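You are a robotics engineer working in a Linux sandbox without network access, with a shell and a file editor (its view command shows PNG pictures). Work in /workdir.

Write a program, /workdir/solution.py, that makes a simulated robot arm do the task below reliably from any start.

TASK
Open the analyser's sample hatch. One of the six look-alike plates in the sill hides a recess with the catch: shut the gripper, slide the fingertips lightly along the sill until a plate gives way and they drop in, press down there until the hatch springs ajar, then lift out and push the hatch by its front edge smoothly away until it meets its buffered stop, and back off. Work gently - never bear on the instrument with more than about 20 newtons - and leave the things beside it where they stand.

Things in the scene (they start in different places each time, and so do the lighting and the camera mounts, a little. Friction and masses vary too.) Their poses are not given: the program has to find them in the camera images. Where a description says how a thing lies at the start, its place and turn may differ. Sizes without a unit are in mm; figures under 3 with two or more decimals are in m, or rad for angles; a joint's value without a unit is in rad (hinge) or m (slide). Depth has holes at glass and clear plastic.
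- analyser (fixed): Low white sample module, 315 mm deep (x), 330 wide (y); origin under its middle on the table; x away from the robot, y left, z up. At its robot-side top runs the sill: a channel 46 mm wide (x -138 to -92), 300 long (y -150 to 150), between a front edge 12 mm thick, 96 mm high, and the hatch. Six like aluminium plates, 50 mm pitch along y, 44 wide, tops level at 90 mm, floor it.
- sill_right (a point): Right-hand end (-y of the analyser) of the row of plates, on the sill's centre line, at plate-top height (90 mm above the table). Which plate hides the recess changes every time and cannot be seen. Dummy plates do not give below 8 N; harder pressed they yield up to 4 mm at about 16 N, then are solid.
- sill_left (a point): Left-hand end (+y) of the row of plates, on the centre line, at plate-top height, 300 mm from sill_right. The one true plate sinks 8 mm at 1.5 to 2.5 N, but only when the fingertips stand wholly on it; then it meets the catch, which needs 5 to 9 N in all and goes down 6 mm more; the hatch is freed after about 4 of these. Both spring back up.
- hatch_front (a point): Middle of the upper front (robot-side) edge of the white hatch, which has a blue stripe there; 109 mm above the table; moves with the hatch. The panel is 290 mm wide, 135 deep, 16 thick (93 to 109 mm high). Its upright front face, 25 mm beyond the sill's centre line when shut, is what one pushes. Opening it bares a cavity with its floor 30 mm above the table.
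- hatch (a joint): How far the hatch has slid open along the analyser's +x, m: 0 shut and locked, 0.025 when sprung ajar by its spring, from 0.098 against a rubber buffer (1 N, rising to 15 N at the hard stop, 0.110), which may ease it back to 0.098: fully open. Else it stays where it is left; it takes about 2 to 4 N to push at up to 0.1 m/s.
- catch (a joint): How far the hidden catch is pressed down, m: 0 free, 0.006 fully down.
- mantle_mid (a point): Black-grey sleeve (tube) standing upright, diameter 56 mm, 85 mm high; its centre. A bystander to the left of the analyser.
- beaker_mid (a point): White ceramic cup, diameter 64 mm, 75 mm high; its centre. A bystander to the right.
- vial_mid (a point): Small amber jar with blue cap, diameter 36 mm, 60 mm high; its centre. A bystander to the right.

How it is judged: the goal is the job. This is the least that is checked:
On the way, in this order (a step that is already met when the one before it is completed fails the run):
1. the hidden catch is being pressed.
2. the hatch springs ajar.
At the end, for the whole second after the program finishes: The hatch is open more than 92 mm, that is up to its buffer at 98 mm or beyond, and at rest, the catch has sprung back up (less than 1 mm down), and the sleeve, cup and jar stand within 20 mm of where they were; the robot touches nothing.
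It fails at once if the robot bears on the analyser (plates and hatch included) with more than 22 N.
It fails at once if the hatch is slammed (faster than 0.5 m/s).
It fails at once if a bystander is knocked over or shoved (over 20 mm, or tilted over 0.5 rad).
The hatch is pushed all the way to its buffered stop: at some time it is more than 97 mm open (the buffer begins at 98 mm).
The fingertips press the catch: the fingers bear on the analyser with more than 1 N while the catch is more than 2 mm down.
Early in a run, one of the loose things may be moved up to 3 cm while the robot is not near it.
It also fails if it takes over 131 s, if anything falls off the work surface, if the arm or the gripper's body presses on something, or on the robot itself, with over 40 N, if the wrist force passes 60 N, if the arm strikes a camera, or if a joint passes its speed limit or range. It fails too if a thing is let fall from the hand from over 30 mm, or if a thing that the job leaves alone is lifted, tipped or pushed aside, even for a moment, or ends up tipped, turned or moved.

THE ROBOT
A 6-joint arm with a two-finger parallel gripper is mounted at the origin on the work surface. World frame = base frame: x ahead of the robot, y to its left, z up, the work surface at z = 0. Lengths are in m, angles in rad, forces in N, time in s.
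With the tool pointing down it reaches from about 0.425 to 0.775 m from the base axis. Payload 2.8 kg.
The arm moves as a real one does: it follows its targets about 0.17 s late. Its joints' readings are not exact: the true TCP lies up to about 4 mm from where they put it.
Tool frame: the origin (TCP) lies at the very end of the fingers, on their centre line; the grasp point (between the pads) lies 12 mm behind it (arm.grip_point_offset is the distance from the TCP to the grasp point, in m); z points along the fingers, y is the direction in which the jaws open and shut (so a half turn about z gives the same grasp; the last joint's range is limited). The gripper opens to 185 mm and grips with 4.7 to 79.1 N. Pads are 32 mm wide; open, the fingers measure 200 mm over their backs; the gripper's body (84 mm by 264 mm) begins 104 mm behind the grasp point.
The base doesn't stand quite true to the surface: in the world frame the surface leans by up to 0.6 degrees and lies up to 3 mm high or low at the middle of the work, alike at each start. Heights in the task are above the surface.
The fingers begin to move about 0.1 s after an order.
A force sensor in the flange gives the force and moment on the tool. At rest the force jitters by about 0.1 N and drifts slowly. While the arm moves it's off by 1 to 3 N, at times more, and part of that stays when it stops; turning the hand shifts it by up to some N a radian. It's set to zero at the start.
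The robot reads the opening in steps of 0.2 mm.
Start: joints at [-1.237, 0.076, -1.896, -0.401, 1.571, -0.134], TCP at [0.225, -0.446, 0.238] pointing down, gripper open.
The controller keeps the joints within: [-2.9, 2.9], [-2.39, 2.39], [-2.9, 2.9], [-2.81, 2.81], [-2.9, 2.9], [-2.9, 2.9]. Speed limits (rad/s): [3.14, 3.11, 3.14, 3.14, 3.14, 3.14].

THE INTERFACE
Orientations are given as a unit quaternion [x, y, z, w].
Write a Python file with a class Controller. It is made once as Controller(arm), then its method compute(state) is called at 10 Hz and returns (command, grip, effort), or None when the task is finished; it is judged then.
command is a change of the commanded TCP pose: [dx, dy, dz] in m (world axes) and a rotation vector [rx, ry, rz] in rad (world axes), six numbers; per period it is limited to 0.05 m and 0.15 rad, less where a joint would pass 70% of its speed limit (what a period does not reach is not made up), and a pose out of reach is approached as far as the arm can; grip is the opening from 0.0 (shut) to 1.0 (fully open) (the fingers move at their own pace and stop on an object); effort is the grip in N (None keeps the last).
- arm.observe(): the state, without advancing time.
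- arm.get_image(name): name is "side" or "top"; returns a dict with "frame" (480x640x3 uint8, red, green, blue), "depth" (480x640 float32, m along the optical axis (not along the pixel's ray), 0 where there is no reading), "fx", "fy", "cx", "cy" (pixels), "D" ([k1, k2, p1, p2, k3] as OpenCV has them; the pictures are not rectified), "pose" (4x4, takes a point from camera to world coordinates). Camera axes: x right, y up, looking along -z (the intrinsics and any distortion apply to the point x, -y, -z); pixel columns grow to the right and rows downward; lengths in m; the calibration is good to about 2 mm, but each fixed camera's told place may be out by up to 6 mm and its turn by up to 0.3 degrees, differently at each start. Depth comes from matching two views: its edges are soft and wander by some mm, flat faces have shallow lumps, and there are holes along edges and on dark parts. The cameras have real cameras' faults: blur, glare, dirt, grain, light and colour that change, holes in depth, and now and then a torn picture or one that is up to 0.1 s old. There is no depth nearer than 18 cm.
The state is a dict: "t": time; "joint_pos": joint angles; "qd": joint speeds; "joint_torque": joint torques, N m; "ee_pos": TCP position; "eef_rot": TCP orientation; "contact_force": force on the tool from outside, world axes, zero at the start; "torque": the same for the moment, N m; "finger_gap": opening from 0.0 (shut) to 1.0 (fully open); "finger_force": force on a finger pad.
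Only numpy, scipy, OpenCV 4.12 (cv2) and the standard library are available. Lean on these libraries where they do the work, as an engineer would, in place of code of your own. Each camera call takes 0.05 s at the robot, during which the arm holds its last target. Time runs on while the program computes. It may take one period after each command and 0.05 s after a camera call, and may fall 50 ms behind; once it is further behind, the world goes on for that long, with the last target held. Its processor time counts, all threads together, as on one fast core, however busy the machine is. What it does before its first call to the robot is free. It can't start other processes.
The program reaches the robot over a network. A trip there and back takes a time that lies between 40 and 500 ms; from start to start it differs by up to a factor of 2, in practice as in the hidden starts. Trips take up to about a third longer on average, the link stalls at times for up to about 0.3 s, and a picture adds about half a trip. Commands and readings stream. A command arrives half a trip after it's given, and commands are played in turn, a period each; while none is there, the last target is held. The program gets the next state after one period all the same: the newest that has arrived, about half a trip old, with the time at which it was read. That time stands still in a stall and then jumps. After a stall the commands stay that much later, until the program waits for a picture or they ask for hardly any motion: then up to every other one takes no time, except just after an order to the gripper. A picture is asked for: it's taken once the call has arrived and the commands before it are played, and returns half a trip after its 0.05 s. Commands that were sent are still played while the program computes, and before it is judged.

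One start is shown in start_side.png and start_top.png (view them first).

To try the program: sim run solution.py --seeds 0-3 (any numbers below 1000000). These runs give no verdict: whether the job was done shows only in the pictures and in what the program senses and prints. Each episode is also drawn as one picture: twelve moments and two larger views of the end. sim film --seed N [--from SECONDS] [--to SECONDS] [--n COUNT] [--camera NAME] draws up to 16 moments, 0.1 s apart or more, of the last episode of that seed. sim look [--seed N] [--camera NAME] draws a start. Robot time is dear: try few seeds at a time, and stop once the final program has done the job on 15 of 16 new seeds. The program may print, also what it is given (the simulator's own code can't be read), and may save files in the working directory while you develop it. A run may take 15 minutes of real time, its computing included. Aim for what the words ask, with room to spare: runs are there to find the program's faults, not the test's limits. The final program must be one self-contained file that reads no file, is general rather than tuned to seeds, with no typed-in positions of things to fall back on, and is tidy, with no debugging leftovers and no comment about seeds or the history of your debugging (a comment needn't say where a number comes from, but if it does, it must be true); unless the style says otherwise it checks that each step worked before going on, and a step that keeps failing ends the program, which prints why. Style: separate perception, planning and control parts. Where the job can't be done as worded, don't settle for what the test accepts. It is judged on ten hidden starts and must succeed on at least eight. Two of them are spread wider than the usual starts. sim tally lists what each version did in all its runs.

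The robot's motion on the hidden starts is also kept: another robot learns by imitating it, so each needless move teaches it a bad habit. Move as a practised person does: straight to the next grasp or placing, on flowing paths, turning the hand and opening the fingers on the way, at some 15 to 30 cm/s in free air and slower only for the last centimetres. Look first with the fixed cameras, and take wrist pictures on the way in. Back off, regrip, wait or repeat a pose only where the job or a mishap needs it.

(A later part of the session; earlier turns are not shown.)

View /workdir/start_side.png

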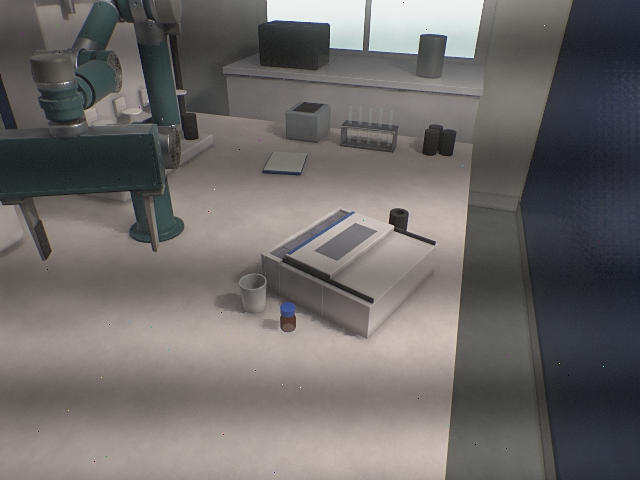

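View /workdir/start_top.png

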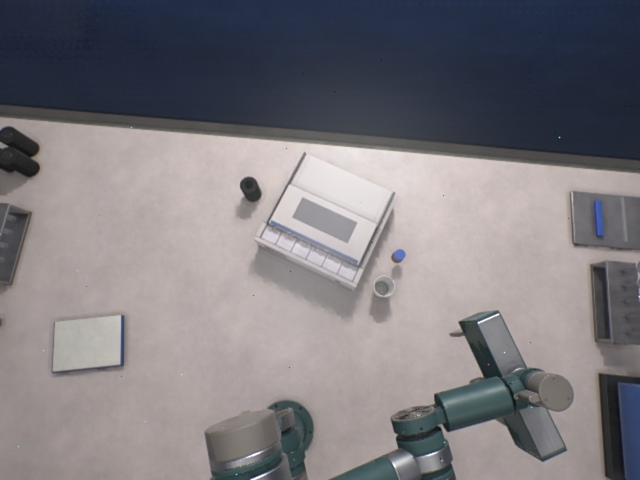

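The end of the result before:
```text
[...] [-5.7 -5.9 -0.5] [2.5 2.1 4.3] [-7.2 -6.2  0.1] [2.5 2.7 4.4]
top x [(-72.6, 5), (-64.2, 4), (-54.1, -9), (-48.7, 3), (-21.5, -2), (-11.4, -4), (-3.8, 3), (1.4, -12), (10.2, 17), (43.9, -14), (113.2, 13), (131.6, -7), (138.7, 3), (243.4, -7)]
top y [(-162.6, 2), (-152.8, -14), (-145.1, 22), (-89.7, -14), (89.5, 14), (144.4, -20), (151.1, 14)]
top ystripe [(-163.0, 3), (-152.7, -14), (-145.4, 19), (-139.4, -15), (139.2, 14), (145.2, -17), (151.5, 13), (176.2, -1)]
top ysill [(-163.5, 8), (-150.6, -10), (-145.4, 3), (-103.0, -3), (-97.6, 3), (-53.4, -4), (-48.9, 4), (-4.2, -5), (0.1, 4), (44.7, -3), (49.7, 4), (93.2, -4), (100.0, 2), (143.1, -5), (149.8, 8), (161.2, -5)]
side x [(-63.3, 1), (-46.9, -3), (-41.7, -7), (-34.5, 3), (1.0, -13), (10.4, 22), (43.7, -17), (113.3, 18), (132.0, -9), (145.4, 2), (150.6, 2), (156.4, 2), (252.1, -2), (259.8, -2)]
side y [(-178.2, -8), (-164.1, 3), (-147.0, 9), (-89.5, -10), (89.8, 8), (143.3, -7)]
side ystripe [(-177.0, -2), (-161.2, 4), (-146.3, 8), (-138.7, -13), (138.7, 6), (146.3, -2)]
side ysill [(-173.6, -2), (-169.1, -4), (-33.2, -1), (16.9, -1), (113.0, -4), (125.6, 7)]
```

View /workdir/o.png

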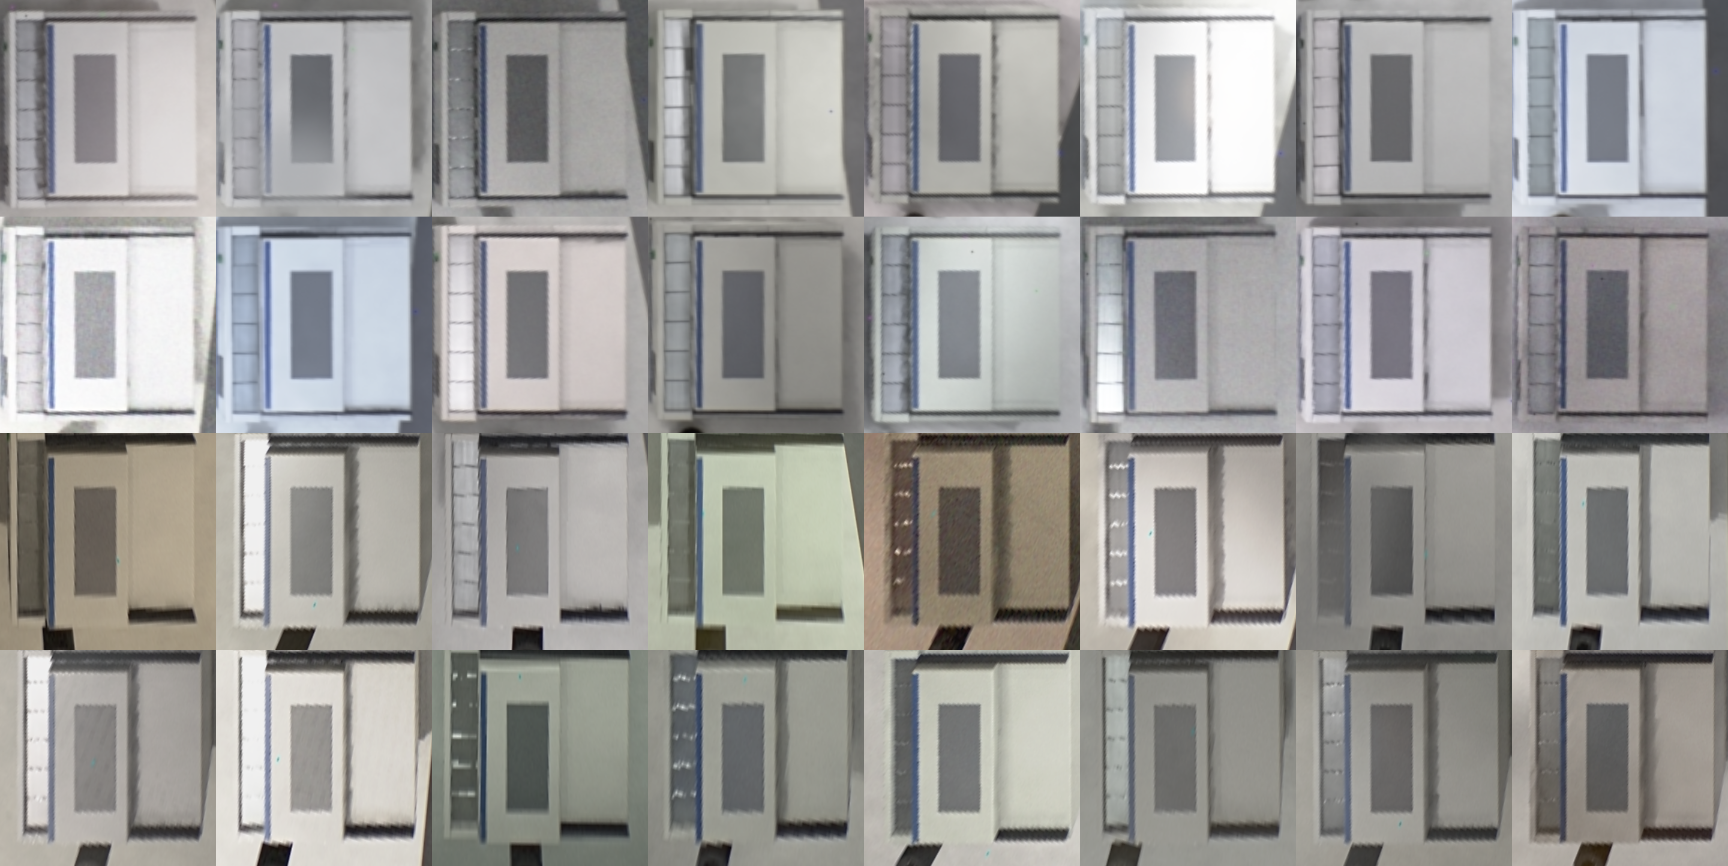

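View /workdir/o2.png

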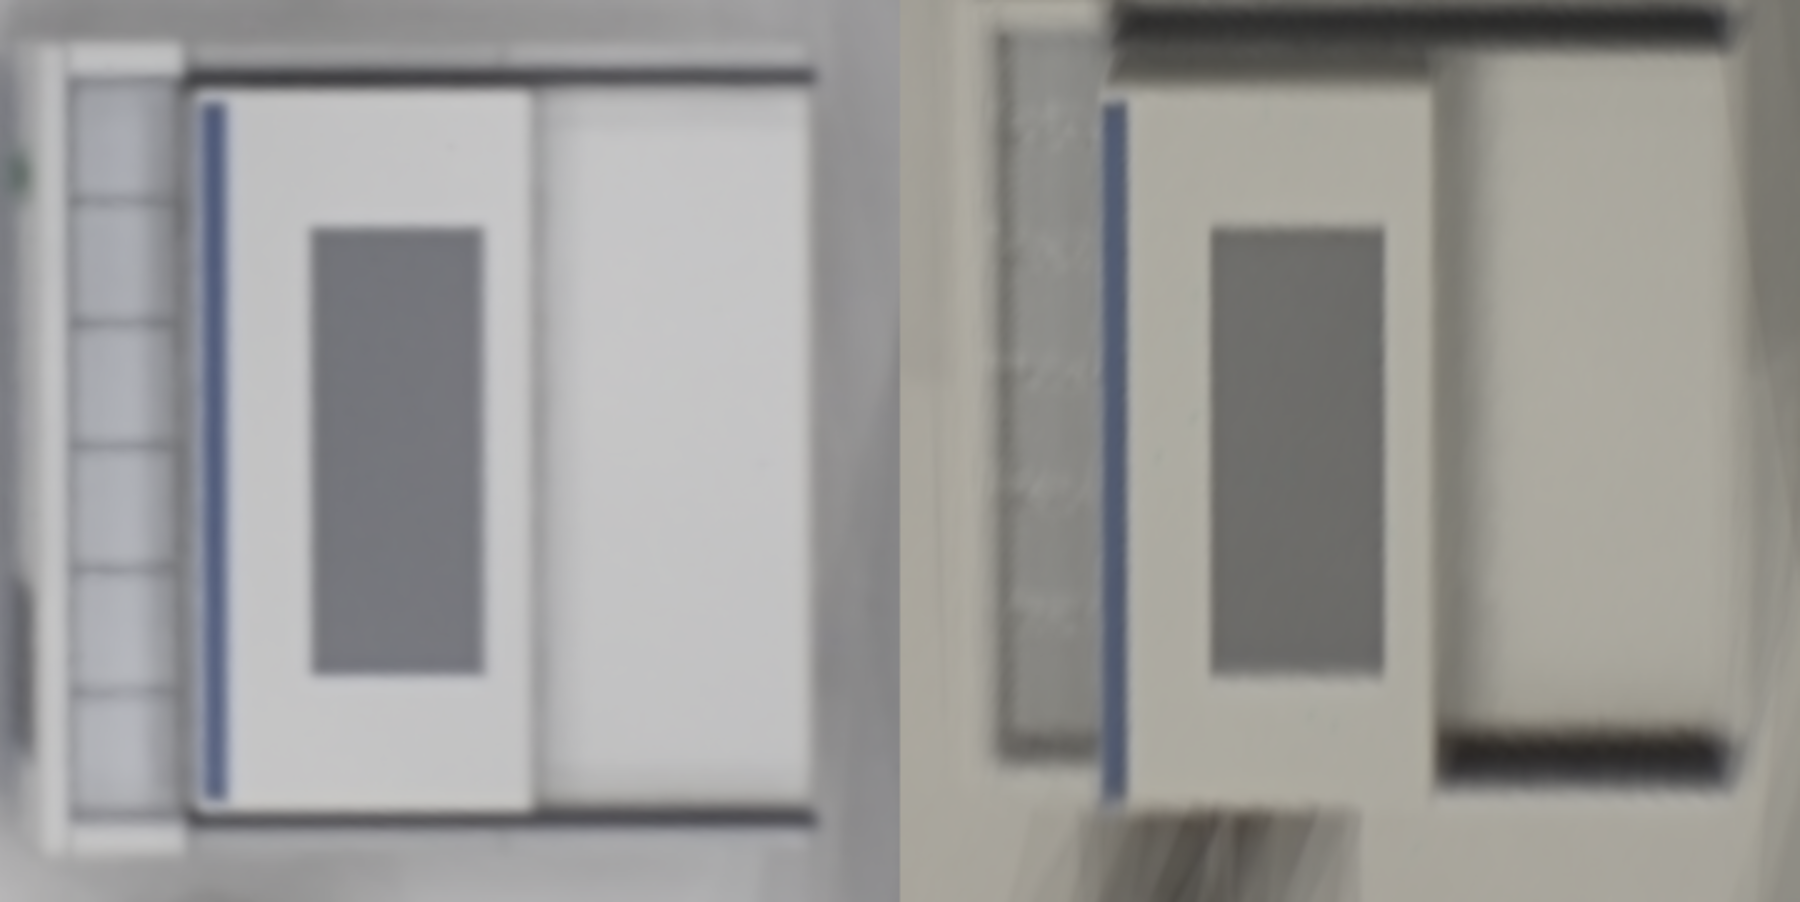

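```bash
cd /workdir; cat > head.py <<'E'
"""Open the analyser's sample hatch: feel along the sill for the hidden catch, press it, push the hatch open.

Three parts: perception (where the analyser is, how far the hatch is open), planning (poses and paths)
and control (the steps of the job, each guarded by the force sensor and checked before the next).

The sill frame has its origin in the middle of the row of plates, at plate-top height; x points toward
the hatch, y along the sill to the left, z up from the table. Units are m, s, N and rad.
"""
from dataclasses import dataclass

import cv2
import numpy as np
from scipy import ndimage
from scipy.interpolate import BPoly
from scipy.spatial.transform import Rotation

PERIOD = 0.1

# The analyser
PLATE_HEIGHT = 0.090                      # above the table
PLATE_CENTRES = np.linspace(-0.125, 0.125, 6)
HATCH_HEIGHT = 0.109                      # above the table
HATCH_SIZE = np.array([0.135, 0.290])
HATCH_FACE = 0.025                        # x of the shut hatch's front face
HATCH_AJAR = 0.025
HATCH_BUFFER = 0.098
# Dark marks on the hatch, measured in the pictures: from, to (behind the front edge), half width
HATCH_MARKS = ((0.003, 0.013, 0.139), (0.046, 0.116, 0.090))

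FINGER_HALF_THICKNESS = 0.0075            # of the shut pair, in the direction in which the jaws move


class Failure(Exception):
    """A step of the job could not be done."""


# ---------------------------------------------------------------------------------------- perception

PIXEL = 0.001                             # of the rectified pictures
GOOD_MATCH = 0.7


@dataclass
class Frame:
    """A place and a turn in the world."""
    origin: np.ndarray
    axes: np.ndarray

    @classmethod
    def on_table(cls, table, xy, yaw, height):
        """The frame at `height` over the table plane z = table . (x, y, 1), turned by `yaw`."""
        up = np.array([-table[0], -table[1], 1.0])
        up /= np.linalg.norm(up)
        left = np.cross(up, [np.cos(yaw), np.sin(yaw), 0.0])
        left /= np.linalg.norm(left)
        return cls(np.array([*xy, table @ [*xy, 1.0] + height]), np.column_stack([np.cross(left, up), left, up]))

    @property
    def yaw(self):
        return np.arctan2(self.axes[1, 0], self.axes[0, 0])

    def to_world(self, point):
        return self.origin + self.axes @ point

    def to_local(self, point):
        return (point - self.origin) @ self.axes


class View:
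    """One picture from a fixed camera."""

    def __init__(self, image):
        self.colour = image["frame"]
        self.depth = image["depth"]
        pose = np.asarray(image["pose"], float)
        self.camera = Frame(pose[:3, 3], pose[:3, :3] * [1, -1, -1])      # OpenCV's axes
        self.matrix = np.array([[image["fx"], 0, image["cx"]], [0, image["fy"], image["cy"]], [0, 0, 1.0]])
        self.distortion = np.asarray(image["D"], float)

    def cloud(self):
        """World points of every other pixel; NaN where there is no depth."""
        depth = self.depth[::2, ::2]
        rows, columns = 2 * np.indices(depth.shape, np.float32)
        pixels = np.dstack([columns, rows]).reshape(-1, 1, 2)
        rays = cv2.undistortPoints(pixels, self.matrix, self.distortion).reshape(*depth.shape, 2)
        local = np.dstack([rays, np.ones_like(depth)]) * np.where(depth > 0, depth, np.nan)[..., None]
        return local @ self.camera.axes.T + self.camera.origin

    def rectified(self, frame, corner, size):
        """The frame's xy plane in grey as seen from above, with x along the rows and y down the columns."""
        start = frame.to_world([*corner, 0.0]) - self.camera.origin
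        pixel_to_ray = self.camera.axes.T @ np.column_stack([frame.axes[:, :2] * PIXEL, start])
        maps = cv2.initUndistortRectifyMap(self.matrix, self.distortion, np.linalg.inv(pixel_to_ray), np.eye(3),
                                           tuple(int(n) for n in size), cv2.CV_32FC1)
        return cv2.cvtColor(cv2.remap(self.colour, *maps, cv2.INTER_LINEAR), cv2.COLOR_RGB2GRAY).astype(np.float32)


def fit_table(cloud):
    """The table plane (a, b, c), z = a x + b y + c, from the points ahead of the robot."""
    x, y, z = np.moveaxis(cloud, -1, 0)
    points = cloud[(np.abs(z) < 0.025) & (x > 0.25) & (x < 0.85) & (np.abs(y) < 0.45)][::3]
    if len(points) < 300:
        raise Failure("the table is not in view")
    design = np.column_stack([points[:, :2], np.ones(len(points))])
    keep = np.ones(len(points), bool)
    for _ in range(4):
        table = np.linalg.lstsq(design[keep], points[keep, 2], rcond=None)[0]
        error = points[:, 2] - design @ table
        keep = np.abs(error) < 2.5 * error[keep].std()
    return table


def find_hatch(cloud, table):
    """Rough xy of the middle of the hatch's front edge, and its yaw, from the hatch's height and size."""
    height = np.nan_to_num(cloud[..., 2] - cloud[..., :2] @ table[:2] - table[2]).astype(np.float32)
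    height = cv2.medianBlur(height, 3)
    raised = ndimage.binary_opening((height > HATCH_HEIGHT - 0.008) & (height < HATCH_HEIGHT + 0.016), np.ones((4, 4)))
    labels, count = ndimage.label(raised)
    labels[np.isnan(cloud[..., 2])] = 0
    candidates = []
    for label in range(1, count + 1):
        xy = cloud[labels == label][:, :2]
        if len(xy) > 200 and np.linalg.norm(xy.mean(0)) < 1.0:
            variances, axes = np.linalg.eigh(np.cov(xy.T))
            away = axes[:, 0] * np.sign(axes[:, 0] @ xy.mean(0))
            misfit = np.abs(np.sqrt(12 * variances) - HATCH_SIZE).max()
            candidates.append((misfit, xy.mean(0) - away * HATCH_SIZE[0] / 2, np.arctan2(away[1], away[0])))
    if not candidates or min(c[0] for c in candidates) > 0.04:
        raise Failure("nothing of the hatch's height and size is in view")
    return min(candidates, key=lambda c: c[0])[1:]


def draw_hatch(corner, size):
    """The hatch's top as a rectified picture would show it."""
    x, y = np.meshgrid(*(corner[i] + PIXEL * np.arange(size[i]) for i in (0, 1)))
    picture = np.ones(x.shape, np.float32)
    for front, back, half_width in HATCH_MARKS:
        inside = np.minimum(np.minimum(x - front, back - x), half_width - np.abs(y))
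        picture -= np.clip(inside / PIXEL + 0.5, 0, 1)
    return cv2.GaussianBlur(picture, (0, 0), 2.0)


TEMPLATE_CORNER = np.array([0.008, -0.135])
TEMPLATE_SIZE = np.array([123, 271])
TEMPLATE = draw_hatch(TEMPLATE_CORNER, TEMPLATE_SIZE)


def align_hatch(view, rough):
    """The frame of the hatch's front edge from the marks on its top, or None if they do not match."""
    margin = 35
    corner = TEMPLATE_CORNER - margin * PIXEL
    picture = view.rectified(rough, corner, TEMPLATE_SIZE + 2 * margin)
    place = cv2.minMaxLoc(cv2.matchTemplate(picture, TEMPLATE, cv2.TM_CCOEFF_NORMED))[3]
    warp = np.float32([[1, 0, place[0]], [0, 1, place[1]]])
    try:
        match, warp = cv2.findTransformECC(TEMPLATE, picture, warp, cv2.MOTION_EUCLIDEAN,
                                           (cv2.TERM_CRITERIA_COUNT | cv2.TERM_CRITERIA_EPS, 20, 1e-4), None, 5)
    except cv2.error:
        return None
    if match < GOOD_MATCH:
        return None
    shift = corner + PIXEL * (warp @ [*(-TEMPLATE_CORNER / PIXEL), 1.0])
    turn = Rotation.from_euler("z", np.arctan2(warp[1, 0], warp[0, 0])).as_matrix()
    return Frame(rough.to_world([*shift, 0.0]), rough.axes @ turn)


def locate_hatch(views):
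    """The shut hatch's frame as each camera sees it; a camera that cannot make it out is left out."""
    clouds = {name: view.cloud() for name, view in views.items()}
    tables = {name: fit_table(cloud) for name, cloud in clouds.items()}
    xy, yaw = find_hatch(clouds["top"], tables["top"])
    seen = {name: align_hatch(view, Frame.on_table(tables[name], xy, yaw, HATCH_HEIGHT))
            for name, view in views.items()}
    return {name: frame for name, frame in seen.items() if frame is not None}


def sill_frame(seen):
    """The sill frame, from the mean of the cameras' hatch frames."""
    frames = list(seen.values())
    hatch = Frame(np.mean([f.origin for f in frames], axis=0),
                  Rotation.from_matrix([f.axes for f in frames]).mean().as_matrix())
    return Frame(hatch.to_world([-HATCH_FACE, 0.0, PLATE_HEIGHT - HATCH_HEIGHT]), hatch.axes)
E
cat > t2.py <<'E'
from head import *
import glob,pickle,time
np.set_printoptions(precision=1,suppress=True,linewidth=200)
for f in sorted(glob.glob('data/cap*')):
    d=pickle.load(open(f,'rb')); t=time.process_time()
    s=locate_hatch({k:View(d[k][0]) for k in ('top','side')}); S=sill_frame(s)
    print(S.origin*1e3, round(np.degrees(S.yaw),1), s['top'].to_local(s['side'].origin)*1e3,'%.2f'%(time.process_time()-t))
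E
python3 t2.py
cat head.py > exp.py; cat >> exp.py <<'E'
import pickle
class Controller:
    def __init__(s, arm): s.arm=arm; s.g=s.run(); s.log=[]; s.tag=''
    def compute(s, st):
        s.st=st
        try: c=next(s.g)
        except StopIteration:
            pickle.dump(s.log,open('data/exp.pkl','wb')); return None
        s.log.append((s.tag,st['t'],s.S.to_local(s.cmd),s.S.to_local(st['ee_pos']),st['contact_force']@s.S.axes,st['torque']@s.S.axes,st['finger_gap'],st['joint_pos'],st['joint_torque']))
        return c,0.0,20
    def to(s,p,rot=np.zeros(3)):
        w=s.S.to_world(p); d=w-s.cmd; s.cmd=w; s.p=np.array(p); return np.r_[d,rot]
    def f(s): return s.st['contact_force']@s.S.axes-s.f0
    def run(s):
        s.S=S=sill_frame(locate_hatch({k:View(s.arm.get_image(k)) for k in ('top','side')}))
        s.cmd=s.st['ee_pos'].copy(); a=S.to_local(s.cmd); b=np.array([0,-.125,.012])
        R=Rotation.from_matrix(np.column_stack([S.axes[:,1],S.axes[:,0],-S.axes[:,2]]))
        Rs=[R,R*Rotation.from_euler('z',np.pi)]; R0=Rotation.from_quat(s.st['eef_rot'])
        rv=min([(r*R0.inv()).as_rotvec() for r in Rs],key=np.linalg.norm)
        B=BPoly(np.array([a,b+[0,0,.13],b])[:,None,:],[0,1]); u0=0
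        s.tag='go'
        for t in np.linspace(0,1,29)[1:]:
            u=t**3*(10-15*t+6*t*t); yield s.to(B(u),rv*(u-u0)); u0=u
        s.tag='wait'
        for i in range(10): yield s.to(s.p)
        s.f0=s.st['contact_force']@S.axes
        s.tag='down'
        while s.f()[2]<3 and s.p[2]>-.016: yield s.to(s.p-[0,0,.0004])
        s.tag='hold'
        for i in range(8): yield s.to(s.p)
        s.tag='reg'
        for i in range(20): yield s.to(s.p+[0,0,np.clip((s.f()[2]-5)*2e-5,-2e-4,2e-4)])
        s.tag='slide'
        for i in range(125):
            if abs(s.f()[1])>10 or s.f()[2]>15: break
            yield s.to(s.p+[0,.002,np.clip((s.f()[2]-5)*1e-5,-2e-4,2e-4)])
        s.tag='up'
        for i in range(10): yield s.to(s.p+[0,0,.002])
        for i in range(6): yield s.to(s.p)
E
sim run exp.py --seeds 0
cat > pl.py <<'E'
import pickle,numpy as np,sys
np.set_printoptions(precision=2,suppress=True,linewidth=200,floatmode='fixed')
for r in pickle.load(open('data/exp.pkl','rb')): print('%-5s %6.2f'%r[:2],r[2]*1e3,r[3]*1e3,r[4],r[5],'%.2f'%r[6])
E
python3 pl.py
```

```text
[501.2 -40.3  83.6] 21.2 [ 3.2 10.8 -5.4] 0.20
[516.6 -56.3  88.2] -10.7 [-7.3  2.3  1.6] 0.19
[569.5 -17.9  94.6] 8.7 [ 3.7  0.5 -6.5] 0.18
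[589.3  47.8  88.7] 9.0 [-4.2 -3.   8.1] 0.18
[565.4  99.7  88.8] -18.5 [  2.5 -10.    7.1] 0.18
[555.3  73.1  95.3] -13.9 [ 8.8 -0.1 -1.1] 0.20
[490.3  23.2  91.8] 6.0 [  0.7   2.7 -10.4] 0.18
[575.1  93.7  88.7] 0.7 [  9.2 -15.8   2. ] 0.22
[546.   48.5  92.4] -6.8 [-9.7 -5.7 -1.4] 0.20
[578.5  55.9  91. ] -5.0 [-1.4 -9.  12.8] 0.19
[535.3 160.3  87.4] 10.8 [-5.6  8.3 -3.3] 0.16
[529.7 194.5  89.6] -1.3 [ 0.9 -0.2 -5.4] 0.12
[445.4 -65.   89. ] -14.9 [ 1.2 -6.8 -6.2] 0.11
[505.8 114.4  92.1] -0.9 [ -8.9 -12.9   8. ] 0.12
[506.  -45.3  90.5] -5.9 [-6.   3.3  5.6] 0.11
[ 476.2 -129.1   89.2] -5.7 [3.7 6.6 3.4] 0.12
seed 0: ran (20.12 s)
  peaks (forces smoothed over 0.04 s; joint_speed as a share of its limit): {'wrist_N': 17.16, 'joint_speed': 0.33}
seed 0 drawn, picture: /workdir/pics/film_17_0.png
1 run
go      0.00 [-214.81 -437.25  145.11] [-214.99 -437.52  145.12] [0.00 0.00 0.00] [ 0.00 -0.00  0.00] 1.00
go      0.86 [-213.59 -435.49  145.10] [-214.81 -437.84  145.56] [-0.01 -0.30 -0.07] [-0.00  0.00  0.00] 1.00
go      0.93 [-210.54 -431.05  145.04] [-214.81 -437.84  145.56] [-0.11  0.06 -0.44] [-0.00  0.00  0.00] 1.00
go      1.02 [-205.11 -423.15  144.90] [-214.81 -437.85  145.56] [-0.15 -0.27 -0.34] [0.00 0.00 0.00] 1.00
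go      1.16 [-196.99 -411.36  144.62] [-214.81 -437.84  145.56] [-0.04 -0.31 -0.30] [-0.00  0.00 -0.00] 0.99
go      1.26 [-186.16 -395.60  144.07] [-214.81 -437.84  145.56] [-0.02 -0.03 -0.15] [-0.00  0.01  0.01] 0.91
go      1.34 [-172.79 -376.17  143.11] [-214.02 -437.22  145.60] [-0.53 -0.29 -1.04] [-0.03  0.04 -0.00] 0.82
go      1.43 [-157.27 -353.62  141.56] [-211.17 -434.88  146.79] [-0.21 -1.12  0.19] [-0.07  0.03  0.00] 0.73
go      1.52 [-140.17 -328.75  139.21] [-207.03 -428.67  146.86] [-1.10 -0.55  0.39] [-0.06  0.04 -0.01] 0.64
go      1.67 [-122.11 -302.50  135.88] [-196.70 -412.93  145.95] [ 0.07 -0.73 -0.19] [-0.04  0.05  0.00] 0.49
go      1.73 [-103.80 -275.88  131.40] [-190.84 -404.66  145.76] [-0.15  0.03 -0.49] [-0.05  0.04  0.00] 0.43
go      1.82 [ -85.91 -249.88  125.65] [-178.76 -387.58  145.14] [-0.05 -0.52  0.26] [-0.05  0.02 -0.00] 0.33
go      1.97 [ -69.05 -225.38  118.60] [-157.81 -357.71  143.32] [ 1.81 -0.67 -0.19] [ 0.01 -0.04  0.00] 0.19
go      2.07 [ -53.75 -203.13  110.28] [-144.10 -337.42  141.52] [ 0.68 -1.13 -0.56] [-0.03  0.03 -0.01] 0.09
go      2.12 [ -40.36 -183.67  100.83] [-135.97 -325.86  140.42] [-0.35 -1.03 -0.35] [-0.09  0.02 -0.00] 0.03
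go      2.26 [ -29.10 -167.30   90.48] [-113.73 -294.48  138.35] [1.56 0.15 1.19] [-0.02 -0.01 -0.00] 0.00
go      2.34 [ -20.02 -154.11   79.53] [ -98.87 -273.16  134.97] [2.01 0.67 0.13] [ 0.00 -0.04  0.00] 0.00
go      2.46 [ -13.05 -143.97   68.35] [ -78.67 -243.65  127.88] [ 2.07 -0.03 -0.44] [ 0.02 -0.07 -0.01] 0.00
go      2.52 [  -7.97 -136.59   57.36] [ -67.74 -227.67  123.05] [ 1.45 -0.69  0.17] [ 0.02 -0.08 -0.01] 0.00
go      2.63 [  -4.50 -131.54   46.97] [ -51.45 -203.75  114.06] [ 2.97 -0.32  0.18] [ 0.03 -0.12 -0.01] 0.00
go      2.74 [  -2.30 -128.35   37.55] [ -37.34 -182.98  103.77] [ 3.58  0.85 -1.13] [ 0.04 -0.11 -0.01] 0.00
go      2.85 [  -1.04 -126.51   29.45] [ -25.68 -165.76   92.48] [ 4.17 -1.18  0.60] [ 0.02 -0.14 -0.01] 0.00
go      2.95 [  -0.39 -125.57   22.89] [ -17.11 -153.09   81.51] [ 4.53 -0.30  0.59] [ 0.01 -0.15 -0.01] 0.00
go      3.01 [  -0.12 -125.17   17.98] [ -13.06 -147.09   75.03] [ 3.44 -1.94  0.28] [ 0.00 -0.14 -0.01] 0.00
go      3.12 [  -0.02 -125.03   14.69] [  -6.83 -137.85   62.25] [ 4.68 -0.73 -0.39] [-0.01 -0.16 -0.01] 0.00
go      3.25 [  -0.00 -125.00   12.85] [  -2.55 -131.47   49.44] [ 5.05 -1.35  0.38] [-0.01 -0.17 -0.01] 0.00
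go      3.31 [  -0.00 -125.00   12.11] [  -1.23 -129.49   43.99] [ 5.54 -1.73 -0.45] [-0.02 -0.16 -0.01] 0.00
go      3.47 [   0.00 -125.00   12.00] [   0.57 -126.61   30.84] [ 4.76 -1.18  0.05] [-0.02 -0.17 -0.01] 0.00
wait    3.52 [   0.00 -125.00   12.00] [   0.54 -126.12   26.45] [ 5.63 -1.30 -0.70] [-0.03 -0.17 -0.01] 0.00
wait    3.67 [   0.00 -125.00   12.00] [   0.33 -125.60   18.62] [ 5.24 -1.77 -0.46] [-0.04 -0.18 -0.01] 0.00
wait    3.75 [   0.00 -125.00   12.00] [   0.31 -125.54   15.96] [ 5.34 -1.55 -0.63] [-0.04 -0.18  0.00] 0.00
wait    3.85 [   0.00 -125.00   12.00] [   0.33 -125.52   14.18] [ 5.40 -1.87  0.08] [-0.05 -0.18 -0.00] 0.00
wait    3.96 [   0.00 -125.00   12.00] [   0.37 -125.51   13.41] [ 5.39 -1.81  0.17] [-0.05 -0.18 -0.01] 0.00
wait    4.07 [   0.00 -125.00   12.00] [   0.40 -125.50   13.20] [ 5.20 -1.56  0.57] [-0.05 -0.18  0.00] 0.00
wait    4.14 [   0.00 -125.00   12.00] [   0.39 -125.49   13.11] [ 5.10 -1.94  0.02] [-0.05 -0.18 -0.00] 0.00
wait    4.25 [   0.00 -125.00   12.00] [   0.35 -125.46   13.00] [ 5.35 -1.57  0.26] [-0.04 -0.19  0.00] 0.00
wait    4.36 [   0.00 -125.00   12.00] [   0.30 -125.44   12.90] [ 5.37 -1.52  0.00] [-0.05 -0.19 -0.00] 0.00
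wait    4.42 [   0.00 -125.00   12.00] [   0.29 -125.43   12.87] [ 5.34 -1.44  0.14] [-0.04 -0.17 -0.00] 0.00
down    4.57 [  -0.00 -125.00   11.60] [   0.27 -125.43   12.82] [ 5.41 -1.73  0.09] [-0.04 -0.18 -0.00] 0.00
down    4.65 [  -0.00 -125.00   11.20] [   0.26 -125.43   12.80] [ 5.41 -1.45  0.07] [-0.05 -0.18 -0.01] 0.00
down    4.77 [  -0.00 -125.00   10.80] [   0.25 -125.43   12.80] [ 5.20 -1.78 -0.05] [-0.05 -0.18  0.00] 0.00
down    4.86 [  -0.00 -125.00   10.40] [   0.25 -125.43   12.79] [ 5.17 -1.71 -0.07] [-0.05 -0.19  0.00] 0.00
down    4.96 [   0.00 -125.00   10.00] [   0.23 -125.42   12.76] [ 5.29 -1.65  0.15] [-0.05 -0.18 -0.00] 0.00
down    5.06 [   0.00 -125.00    9.60] [   0.28 -125.43   12.61] [ 5.35 -1.75 -0.08] [-0.06 -0.18 -0.00] 0.00
down    5.13 [   0.00 -125.00    9.20] [   0.28 -125.43   12.35] [ 5.04 -1.98  0.01] [-0.06 -0.18 -0.00] 0.00
down    5.26 [  -0.00 -125.00    8.80] [   0.24 -125.42   11.82] [ 5.31 -1.99  0.31] [-0.06 -0.18 -0.00] 0.00
down    5.36 [  -0.00 -125.00    8.40] [   0.24 -125.41   11.42] [ 5.22 -1.71  0.47] [-0.05 -0.18 -0.00] 0.00
down    5.46 [  -0.00 -125.00    8.00] [   0.24 -125.41   11.03] [ 5.20 -2.17  0.20] [-0.06 -0.19 -0.01] 0.00
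down    5.57 [  -0.00 -125.00    7.60] [   0.24 -125.41   10.60] [ 5.29 -2.08  0.23] [-0.05 -0.19  0.00] 0.00
down    5.66 [  -0.00 -125.00    7.20] [   0.24 -125.40   10.23] [ 5.62 -1.74  0.06] [-0.05 -0.19  0.00] 0.00
down    5.72 [   0.00 -125.00    6.80] [   0.25 -125.40   10.00] [ 5.43 -1.75 -0.06] [-0.06 -0.19 -0.01] 0.00
down    5.87 [   0.00 -125.00    6.40] [   0.25 -125.40    9.40] [ 5.46 -1.77  0.29] [-0.05 -0.19 -0.00] 0.00
down    5.97 [   0.00 -125.00    6.00] [   0.25 -125.40    9.01] [ 5.58 -2.01  0.41] [-0.06 -0.19 -0.00] 0.00
down    6.05 [   0.00 -125.00    5.60] [   0.25 -125.39    8.67] [ 5.35 -1.86  0.23] [-0.05 -0.18  0.00] 0.00
down    6.14 [  -0.00 -125.00    5.20] [   0.25 -125.39    8.30] [ 5.35 -1.65  0.10] [-0.04 -0.18 -0.00] 0.00
down    6.22 [  -0.00 -125.00    4.80] [   0.25 -125.39    7.97] [ 5.33 -1.89 -0.18] [-0.05 -0.18 -0.01] 0.00
down    6.35 [  -0.00 -125.00    4.40] [   0.25 -125.38    7.47] [ 5.48 -1.53  0.29] [-0.04 -0.19  0.00] 0.00
down    6.47 [  -0.00 -125.00    4.00] [   0.25 -125.38    7.01] [ 5.26 -1.70  0.28] [-0.04 -0.19 -0.00] 0.00
down    6.56 [   0.00 -125.00    3.60] [   0.25 -125.38    6.64] [ 5.35 -2.03 -0.08] [-0.05 -0.19  0.00] 0.00
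down    6.66 [   0.00 -125.00    3.20] [   0.25 -125.37    6.24] [ 5.48 -1.46  0.30] [-0.05 -0.18  0.01] 0.00
down    6.76 [   0.00 -125.00    2.80] [   0.25 -125.37    5.84] [ 5.31 -1.60  0.32] [-0.05 -0.18  0.00] 0.00
down    6.86 [   0.00 -125.00    2.40] [   0.25 -125.37    5.44] [ 5.06 -1.65  0.08] [-0.04 -0.18 -0.01] 0.00
down    6.96 [   0.00 -125.00    2.00] [   0.25 -125.37    5.04] [ 5.14 -1.56  0.10] [-0.04 -0.18  0.00] 0.00
down    7.05 [  -0.00 -125.00    1.60] [   0.25 -125.36    4.68] [ 5.38 -1.83  0.24] [-0.04 -0.18  0.00] 0.00
down    7.15 [  -0.00 -125.00    1.20] [   0.26 -125.36    4.28] [ 5.11 -1.56  0.12] [-0.05 -0.18 -0.00] 0.00
down    7.26 [  -0.00 -125.00    0.80] [   0.25 -125.36    3.84] [ 5.16 -1.56  0.07] [-0.04 -0.18  0.00] 0.00
down    7.35 [   0.00 -125.00    0.40] [   0.26 -125.35    3.48] [ 5.55 -1.32  0.38] [-0.05 -0.18 -0.00] 0.00
down    7.42 [   0.00 -125.00    0.00] [   0.25 -125.35    3.17] [ 5.25 -1.63 -0.17] [-0.05 -0.19 -0.00] 0.00
down    7.56 [   0.00 -125.00   -0.40] [   0.25 -125.35    2.64] [ 5.71 -1.65  0.08] [-0.05 -0.20 -0.00] 0.00
down    7.65 [   0.00 -125.00   -0.80] [   0.26 -125.34    2.27] [ 5.57 -1.72  0.15] [-0.05 -0.19  0.01] 0.00
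down    7.76 [   0.00 -125.00   -1.20] [   0.26 -125.34    1.84] [ 5.60 -1.30 -0.01] [-0.04 -0.20  0.00] 0.00
down    7.86 [  -0.00 -125.00   -1.60] [   0.26 -125.34    1.44] [ 5.66 -1.59  0.18] [-0.04 -0.20  0.01] 0.00
down    7.97 [  -0.00 -125.00   -2.00] [   0.26 -125.33    1.00] [ 5.54 -1.63  0.04] [-0.05 -0.19  0.00] 0.00
down    8.07 [  -0.00 -125.00   -2.40] [   0.28 -125.33    0.63] [ 4.58 -1.29  1.59] [0.02 0.05 0.01] 0.00
hold    8.14 [  -0.00 -125.00   -2.40] [   0.33 -125.35    0.53] [-1.16  0.07  9.33] [0.41 1.52 0.02] 0.00
hold    8.26 [  -0.00 -125.00   -2.40] [   0.34 -125.35    0.32] [-1.19  0.13  9.61] [0.43 1.63 0.01] 0.00
hold    8.37 [  -0.00 -125.00   -2.40] [   0.34 -125.35   -0.08] [-2.12 -0.19 10.04] [0.44 1.75 0.01] 0.00
hold    8.46 [  -0.00 -125.00   -2.40] [   0.35 -125.35   -0.41] [-2.60  0.20 10.82] [0.46 1.87 0.01] 0.00
hold    8.56 [  -0.00 -125.00   -2.40] [   0.35 -125.35   -0.77] [-2.77  0.21 11.44] [0.46 1.94 0.02] 0.00
hold    8.65 [  -0.00 -125.00   -2.40] [   0.34 -125.35   -0.96] [-3.00 -0.17 11.38] [0.47 2.01 0.02] 0.00
hold    8.76 [  -0.00 -125.00   -2.40] [   0.34 -125.35   -1.02] [-3.28  0.29 11.72] [0.48 2.05 0.01] 0.00
hold    8.86 [  -0.00 -125.00   -2.40] [   0.35 -125.35   -1.02] [-3.29  0.04 11.50] [0.48 2.06 0.01] 0.00
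reg     8.94 [  -0.00 -125.00   -2.27] [   0.35 -125.35   -1.02] [-3.13  0.09 11.60] [0.47 2.06 0.01] 0.00
reg     9.00 [   0.00 -125.00   -2.14] [   0.35 -125.35   -1.02] [-3.42  0.14 11.60] [0.48 2.06 0.01] 0.00
reg     9.17 [  -0.00 -125.00   -2.01] [   0.35 -125.35   -1.03] [-3.39  0.09 11.75] [0.48 2.06 0.01] 0.00
reg     9.24 [   0.00 -125.00   -1.88] [   0.35 -125.35   -1.02] [-3.48  0.10 11.65] [0.48 2.06 0.01] 0.00
reg     9.35 [   0.00 -125.00   -1.75] [   0.35 -125.35   -1.02] [-3.24  0.05 11.61] [0.48 2.07 0.02] 0.00
reg     9.45 [  -0.00 -125.00   -1.62] [   0.35 -125.35   -1.02] [-3.33  0.13 11.55] [0.48 2.06 0.01] 0.00
reg     9.57 [   0.00 -125.00   -1.48] [   0.35 -125.35   -1.03] [-3.34  0.15 11.86] [0.48 2.06 0.01] 0.00
reg     9.67 [   0.00 -125.00   -1.35] [   0.35 -125.35   -1.02] [-3.68 -0.08 11.59] [0.48 2.06 0.01] 0.00
reg     9.74 [   0.00 -125.00   -1.22] [   0.35 -125.35   -1.03] [-3.82  0.10 11.73] [0.48 2.06 0.01] 0.00
reg     9.87 [  -0.00 -125.00   -1.09] [   0.35 -125.35   -1.03] [-3.42  0.02 11.45] [0.47 2.06 0.01] 0.00
reg     9.97 [  -0.00 -125.00   -0.97] [   0.35 -125.35   -1.03] [-3.55 -0.05 11.39] [0.47 2.07 0.01] 0.00
reg    10.06 [  -0.00 -125.00   -0.83] [   0.35 -125.35   -1.02] [-3.06  0.40 11.80] [0.48 2.06 0.01] 0.00
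reg    10.13 [  -0.00 -125.00   -0.70] [   0.35 -125.35   -1.02] [-3.19 -0.10 11.64] [0.48 2.06 0.01] 0.00
reg    10.27 [   0.00 -125.00   -0.57] [   0.35 -125.35   -1.03] [-3.42  0.33 11.58] [0.47 2.07 0.01] 0.00
reg    10.32 [  -0.00 -125.00   -0.43] [   0.34 -125.35   -1.03] [-3.56  0.22 11.90] [0.47 2.06 0.01] 0.00
reg    10.46 [   0.00 -125.00   -0.30] [   0.35 -125.35   -1.03] [-3.38 -0.03 11.92] [0.47 2.06 0.01] 0.00
reg    10.54 [   0.00 -125.00   -0.16] [   0.35 -125.35   -1.03] [-3.29  0.18 11.72] [0.47 2.07 0.01] 0.00
reg    10.65 [  -0.00 -125.00   -0.03] [   0.35 -125.35   -1.03] [-3.33  0.24 11.82] [0.48 2.06 0.01] 0.00
reg    10.75 [   0.00 -125.00    0.10] [   0.35 -125.35   -1.03] [-3.70  0.21 11.63] [0.48 2.06 0.02] 0.00
reg    10.86 [   0.00 -125.00    0.23] [   0.33 -125.35   -1.03] [-1.46 -0.36 11.75] [0.36 1.60 0.00] 0.00
slide  10.94 [  -0.00 -123.00    0.30] [   0.33 -125.35   -1.03] [-1.45 -0.43 11.79] [0.35 1.60 0.01] 0.00
slide  11.07 [  -0.00 -121.00    0.37] [   0.32 -125.34   -1.04] [ 0.28 -0.64 11.69] [0.24 1.12 0.01] 0.00
slide  11.16 [   0.00 -119.00    0.43] [   0.32 -125.34   -1.04] [ 0.37 -0.94 11.89] [0.22 1.04 0.00] 0.00
slide  11.26 [  -0.00 -117.00    0.50] [   0.30 -125.34   -0.88] [ 2.01 -1.59 11.45] [0.13 0.66 0.01] 0.00
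slide  11.33 [  -0.00 -115.00    0.56] [   0.30 -125.34   -0.73] [ 2.39 -1.45 11.07] [0.11 0.54 0.00] 0.00
slide  11.45 [  -0.00 -113.00    0.61] [   0.31 -125.32   -0.48] [ 2.09 -3.31 10.42] [-0.35  0.61  0.01] 0.00
slide  11.56 [  -0.00 -111.00    0.66] [   0.31 -125.26   -0.12] [ 1.22 -8.19 10.19] [-1.54  0.83  0.04] 0.00
slide  11.64 [  -0.00 -109.00    0.71] [   0.42 -124.95    0.21] [  2.07 -10.54  10.12] [-2.08  0.60  0.02] 0.00
slide  11.75 [   0.00 -107.00    0.74] [   0.83 -123.22    0.61] [  4.19 -10.84   8.06] [-1.89  0.19  0.01] 0.00
slide  11.87 [   0.00 -105.00    0.72] [   1.22 -120.38    0.65] [ 4.65 -5.70  3.25] [-0.82 -0.09  0.01] 0.00
slide  11.96 [   0.00 -103.00    0.70] [   1.04 -117.34    0.61] [ 6.57 -4.96  2.80] [-0.79 -0.29 -0.00] 0.00
slide  12.05 [   0.00 -101.00    0.67] [   0.55 -114.13    0.65] [ 5.52 -4.16  1.75] [-0.59 -0.27 -0.00] 0.00
slide  12.12 [  0.00 -99.00   0.63] [   0.21 -111.70    0.66] [ 5.94 -3.02  0.89] [-0.27 -0.21 -0.01] 0.00
slide  12.27 [ -0.00 -97.00   0.57] [  -0.06 -108.08    0.77] [ 5.00 -2.05 -0.23] [-0.05 -0.17 -0.00] 0.00
slide  12.34 [  0.00 -95.00   0.52] [   0.01 -106.60    0.98] [ 5.34 -1.71  0.02] [-0.05 -0.18 -0.00] 0.00
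slide  12.47 [ -0.00 -93.00   0.47] [   0.04 -104.23    1.17] [ 5.11 -1.49  0.07] [-0.05 -0.18 -0.00] 0.00
slide  12.54 [ -0.00 -91.00   0.42] [  -0.01 -102.80    1.17] [ 5.51 -1.77 -0.02] [-0.06 -0.19  0.00] 0.00
slide  12.61 [  0.00 -89.00   0.37] [  -0.08 -101.51    1.13] [ 5.38 -1.68  0.03] [-0.06 -0.19 -0.01] 0.00
slide  12.75 [  0.00 -87.00   0.32] [ -0.25 -98.71   0.98] [ 5.05 -2.10  0.31] [-0.05 -0.19  0.00] 0.00
slide  12.85 [  0.00 -85.00   0.27] [ -0.38 -96.71   0.83] [ 5.26 -2.00  0.09] [-0.05 -0.20 -0.01] 0.00
slide  12.97 [  0.00 -83.00   0.22] [ -0.54 -94.36   0.66] [ 5.70 -2.35  0.44] [-0.07 -0.19 -0.01] 0.00
slide  13.05 [ -0.00 -81.00   0.17] [ -0.42 -92.75   0.72] [ 5.64 -2.27  0.08] [-0.06 -0.19 -0.00] 0.00
slide  13.13 [ -0.00 -79.00   0.13] [ -0.21 -91.12   0.84] [ 5.32 -2.00  0.36] [-0.07 -0.19 -0.01] 0.00
slide  13.22 [  0.00 -77.00   0.08] [ -0.07 -89.49   0.91] [ 5.35 -2.16  0.14] [-0.07 -0.19 -0.00] 0.00
slide  13.35 [ -0.00 -75.00   0.03] [  0.08 -86.86   0.96] [ 5.38 -2.17  0.22] [-0.06 -0.17 -0.01] 0.00
slide  13.43 [  0.00 -73.00  -0.02] [  0.13 -85.21   0.96] [ 4.68 -1.81  0.28] [-0.06 -0.17 -0.00] 0.00
slide  13.55 [  0.00 -71.00  -0.07] [  0.18 -82.90   0.94] [ 5.10 -1.71 -0.10] [-0.05 -0.18 -0.01] 0.00
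slide  13.65 [ -0.00 -69.00  -0.13] [  0.20 -80.91   0.91] [ 5.19 -2.11 -0.33] [-0.07 -0.18 -0.01] 0.00
slide  13.77 [ -0.00 -67.00  -0.17] [  0.22 -78.59   0.87] [ 5.40 -2.00  0.24] [-0.06 -0.19 -0.00] 0.00
slide  13.82 [ -0.00 -65.00  -0.23] [  0.22 -77.59   0.85] [ 5.55 -2.25 -0.12] [-0.05 -0.18 -0.01] 0.00
slide  13.95 [  0.00 -63.00  -0.28] [  0.22 -74.94   0.79] [ 4.63 -2.00  0.15] [-0.06 -0.18 -0.00] 0.00
slide  14.06 [  0.00 -61.00  -0.33] [  0.23 -72.78   0.74] [ 5.17 -1.50  0.11] [-0.05 -0.18 -0.01] 0.00
slide  14.13 [  0.00 -59.00  -0.38] [  0.25 -71.16   0.70] [ 5.36 -1.79 -0.12] [-0.06 -0.18 -0.01] 0.00
slide  14.26 [ -0.00 -57.00  -0.43] [  0.25 -68.67   0.63] [ 5.26 -2.14 -0.21] [-0.05 -0.18 -0.00] 0.00
slide  14.36 [  0.00 -55.00  -0.48] [  0.25 -66.68   0.59] [ 5.31 -2.19 -0.18] [-0.07 -0.19 -0.00] 0.00
slide  14.44 [  0.00 -53.00  -0.54] [  0.29 -65.05   0.58] [ 5.51 -2.20 -0.16] [-0.12 -0.19 -0.00] 0.00
slide  14.55 [  0.00 -51.00  -0.58] [  0.33 -62.93   0.57] [ 5.29 -2.56  0.43] [-0.18 -0.17 -0.00] 0.00
slide  14.66 [  0.00 -49.00  -0.63] [  0.36 -60.81   0.56] [ 5.11 -2.95  0.48] [-0.25 -0.18 -0.00] 0.00
slide  14.77 [ -0.00 -47.00  -0.67] [  0.40 -58.70   0.55] [ 5.53 -2.92  1.33] [-0.34 -0.17  0.00] 0.00
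slide  14.86 [ -0.00 -45.00  -0.70] [  0.44 -56.91   0.54] [ 5.19 -3.77  1.27] [-0.42 -0.17  0.00] 0.00
slide  14.93 [ -0.00 -43.00  -0.74] [  0.45 -55.43   0.54] [ 5.53 -3.83  1.50] [-0.47 -0.18  0.01] 0.00
slide  15.06 [  0.00 -41.00  -0.77] [  0.46 -52.95   0.52] [ 5.16 -3.79  2.28] [-0.58 -0.17  0.00] 0.00
slide  15.17 [ -0.00 -39.00  -0.79] [  0.47 -50.79   0.50] [ 4.80 -4.29  2.52] [-0.65 -0.17 -0.00] 0.00
slide  15.26 [ -0.00 -37.00  -0.82] [  0.44 -48.94   0.47] [ 5.26 -4.51  2.34] [-0.65 -0.19  0.00] 0.00
slide  15.33 [  0.00 -35.00  -0.85] [  0.42 -47.42   0.45] [ 5.28 -4.41  2.34] [-0.69 -0.18  0.00] 0.00
slide  15.46 [  0.00 -33.00  -0.87] [  0.42 -44.91   0.44] [ 5.54 -4.29  2.91] [-0.71 -0.17  0.01] 0.00
slide  15.56 [ -0.00 -31.00  -0.89] [  0.41 -42.90   0.44] [ 5.39 -5.26  2.68] [-0.73 -0.18  0.00] 0.00
slide  15.66 [  0.00 -29.00  -0.93] [  0.40 -40.89   0.43] [ 6.20 -4.56  2.07] [-0.70 -0.19  0.00] 0.00
slide  15.76 [ -0.00 -27.00  -0.95] [  0.37 -38.86   0.43] [ 6.16 -4.01  2.39] [-0.63 -0.19  0.00] 0.00
slide  15.86 [  0.00 -25.00  -0.98] [  0.34 -36.81   0.42] [ 5.34 -3.98  1.95] [-0.57 -0.17  0.00] 0.00
slide  15.97 [ -0.00 -23.00  -1.02] [  0.31 -34.54   0.42] [ 5.45 -3.21  1.33] [-0.44 -0.18  0.00] 0.00
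slide  16.07 [ -0.00 -21.00  -1.06] [  0.29 -32.31   0.42] [ 5.73 -3.32  1.06] [-0.34 -0.18  0.01] 0.00
slide  16.14 [  0.00 -19.00  -1.10] [  0.26 -30.81   0.43] [ 5.59 -2.97  1.12] [-0.34 -0.18 -0.00] 0.00
slide  16.27 [ -0.00 -17.00  -1.14] [  0.22 -28.37   0.44] [ 5.55 -3.59  1.41] [-0.35 -0.18  0.00] 0.00
slide  16.32 [  0.00 -15.00  -1.18] [  0.19 -27.40   0.45] [ 5.19 -3.11  1.25] [-0.35 -0.18 -0.01] 0.00
slide  16.40 [  0.00 -13.00  -1.19] [  0.19 -25.90   0.38] [ 4.21 -6.61  4.19] [-1.14 -0.01  0.01] 0.00
slide  16.56 [  0.00 -11.00  -1.17] [  0.40 -23.46   0.36] [ 5.25 -8.80  6.72] [-1.70 -0.13  0.02] 0.00
slide  16.66 [ 0.00 -9.00 -1.14] [  0.40 -21.68   0.36] [ 5.36 -9.11  7.55] [-1.85 -0.17  0.02] 0.00
slide  16.73 [ 0.00 -7.00 -1.11] [  0.38 -20.39   0.35] [ 5.50 -9.29  8.13] [-1.96 -0.21  0.02] 0.00
slide  16.86 [-0.00 -5.00 -1.07] [  0.33 -18.31   0.34] [  5.88 -10.73   9.22] [-2.18 -0.22  0.01] 0.00
up     16.95 [-0.00 -5.00  0.93] [  0.29 -16.72   0.34] [  6.00 -11.93   9.79] [-2.39 -0.25  0.00] 0.00
up     17.06 [ 0.00 -5.00  2.93] [  0.21 -14.86   0.34] [  6.19 -12.35  11.17] [-2.57 -0.30  0.01] 0.00
up     17.17 [ 0.00 -5.00  4.93] [  0.10 -13.00   0.34] [  6.00 -13.16  11.95] [-2.77 -0.34 -0.01] 0.00
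up     17.25 [-0.00 -5.00  6.93] [  0.01 -11.55   0.34] [  5.65 -13.80  12.25] [-2.91 -0.34  0.00] 0.00
up     17.33 [ 0.00 -5.00  8.93] [ -0.08 -10.08   0.33] [  6.23 -13.76  12.01] [-2.93 -0.37  0.00] 0.00
up     17.45 [ 0.00 -5.00 10.93] [-0.12 -8.19  0.36] [ 6.30 -9.04  7.21] [-1.74 -0.45 -0.00] 0.00
up     17.56 [-0.00 -5.00 12.93] [-0.57 -7.06  0.37] [ 7.09 -5.61  3.21] [-0.88 -0.67 -0.02] 0.00
up     17.65 [-0.00 -5.00 14.93] [-2.06 -5.34  0.53] [ 5.28 -1.65 -1.44] [-0.04 -0.17 -0.01] 0.00
up     17.76 [ 0.00 -5.00 16.93] [-2.12 -4.67  3.05] [ 4.82 -1.68 -0.51] [-0.04 -0.17 -0.00] 0.00
up     17.85 [-0.00 -5.00 18.93] [-0.98 -4.69  6.40] [ 5.42 -1.22 -0.64] [-0.05 -0.19 -0.00] 0.00
up     17.96 [-0.00 -5.00 18.93] [-0.28 -4.75  9.60] [ 5.28 -1.43  0.05] [-0.06 -0.19 -0.00] 0.00
up     18.05 [-0.00 -5.00 18.93] [-0.08 -4.77 11.79] [ 5.55 -1.68  0.04] [-0.05 -0.19 -0.00] 0.00
up     18.13 [-0.00 -5.00 18.93] [ 0.03 -4.79 13.62] [ 5.18 -1.63 -0.14] [-0.05 -0.19 -0.00] 0.00
up     18.23 [-0.00 -5.00 18.93] [ 0.12 -4.82 15.75] [ 5.20 -2.41 -0.49] [-0.06 -0.18 -0.01] 0.00
up     18.32 [-0.00 -5.00 18.93] [ 0.18 -4.82 17.65] [ 5.64 -1.98 -0.07] [-0.06 -0.18 -0.00] 0.00
up     18.38 [-0.00 -5.00 18.93] [ 0.31 -4.84 18.62] [ 5.36 -1.66  0.27] [-0.06 -0.18 -0.00] 0.00
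```

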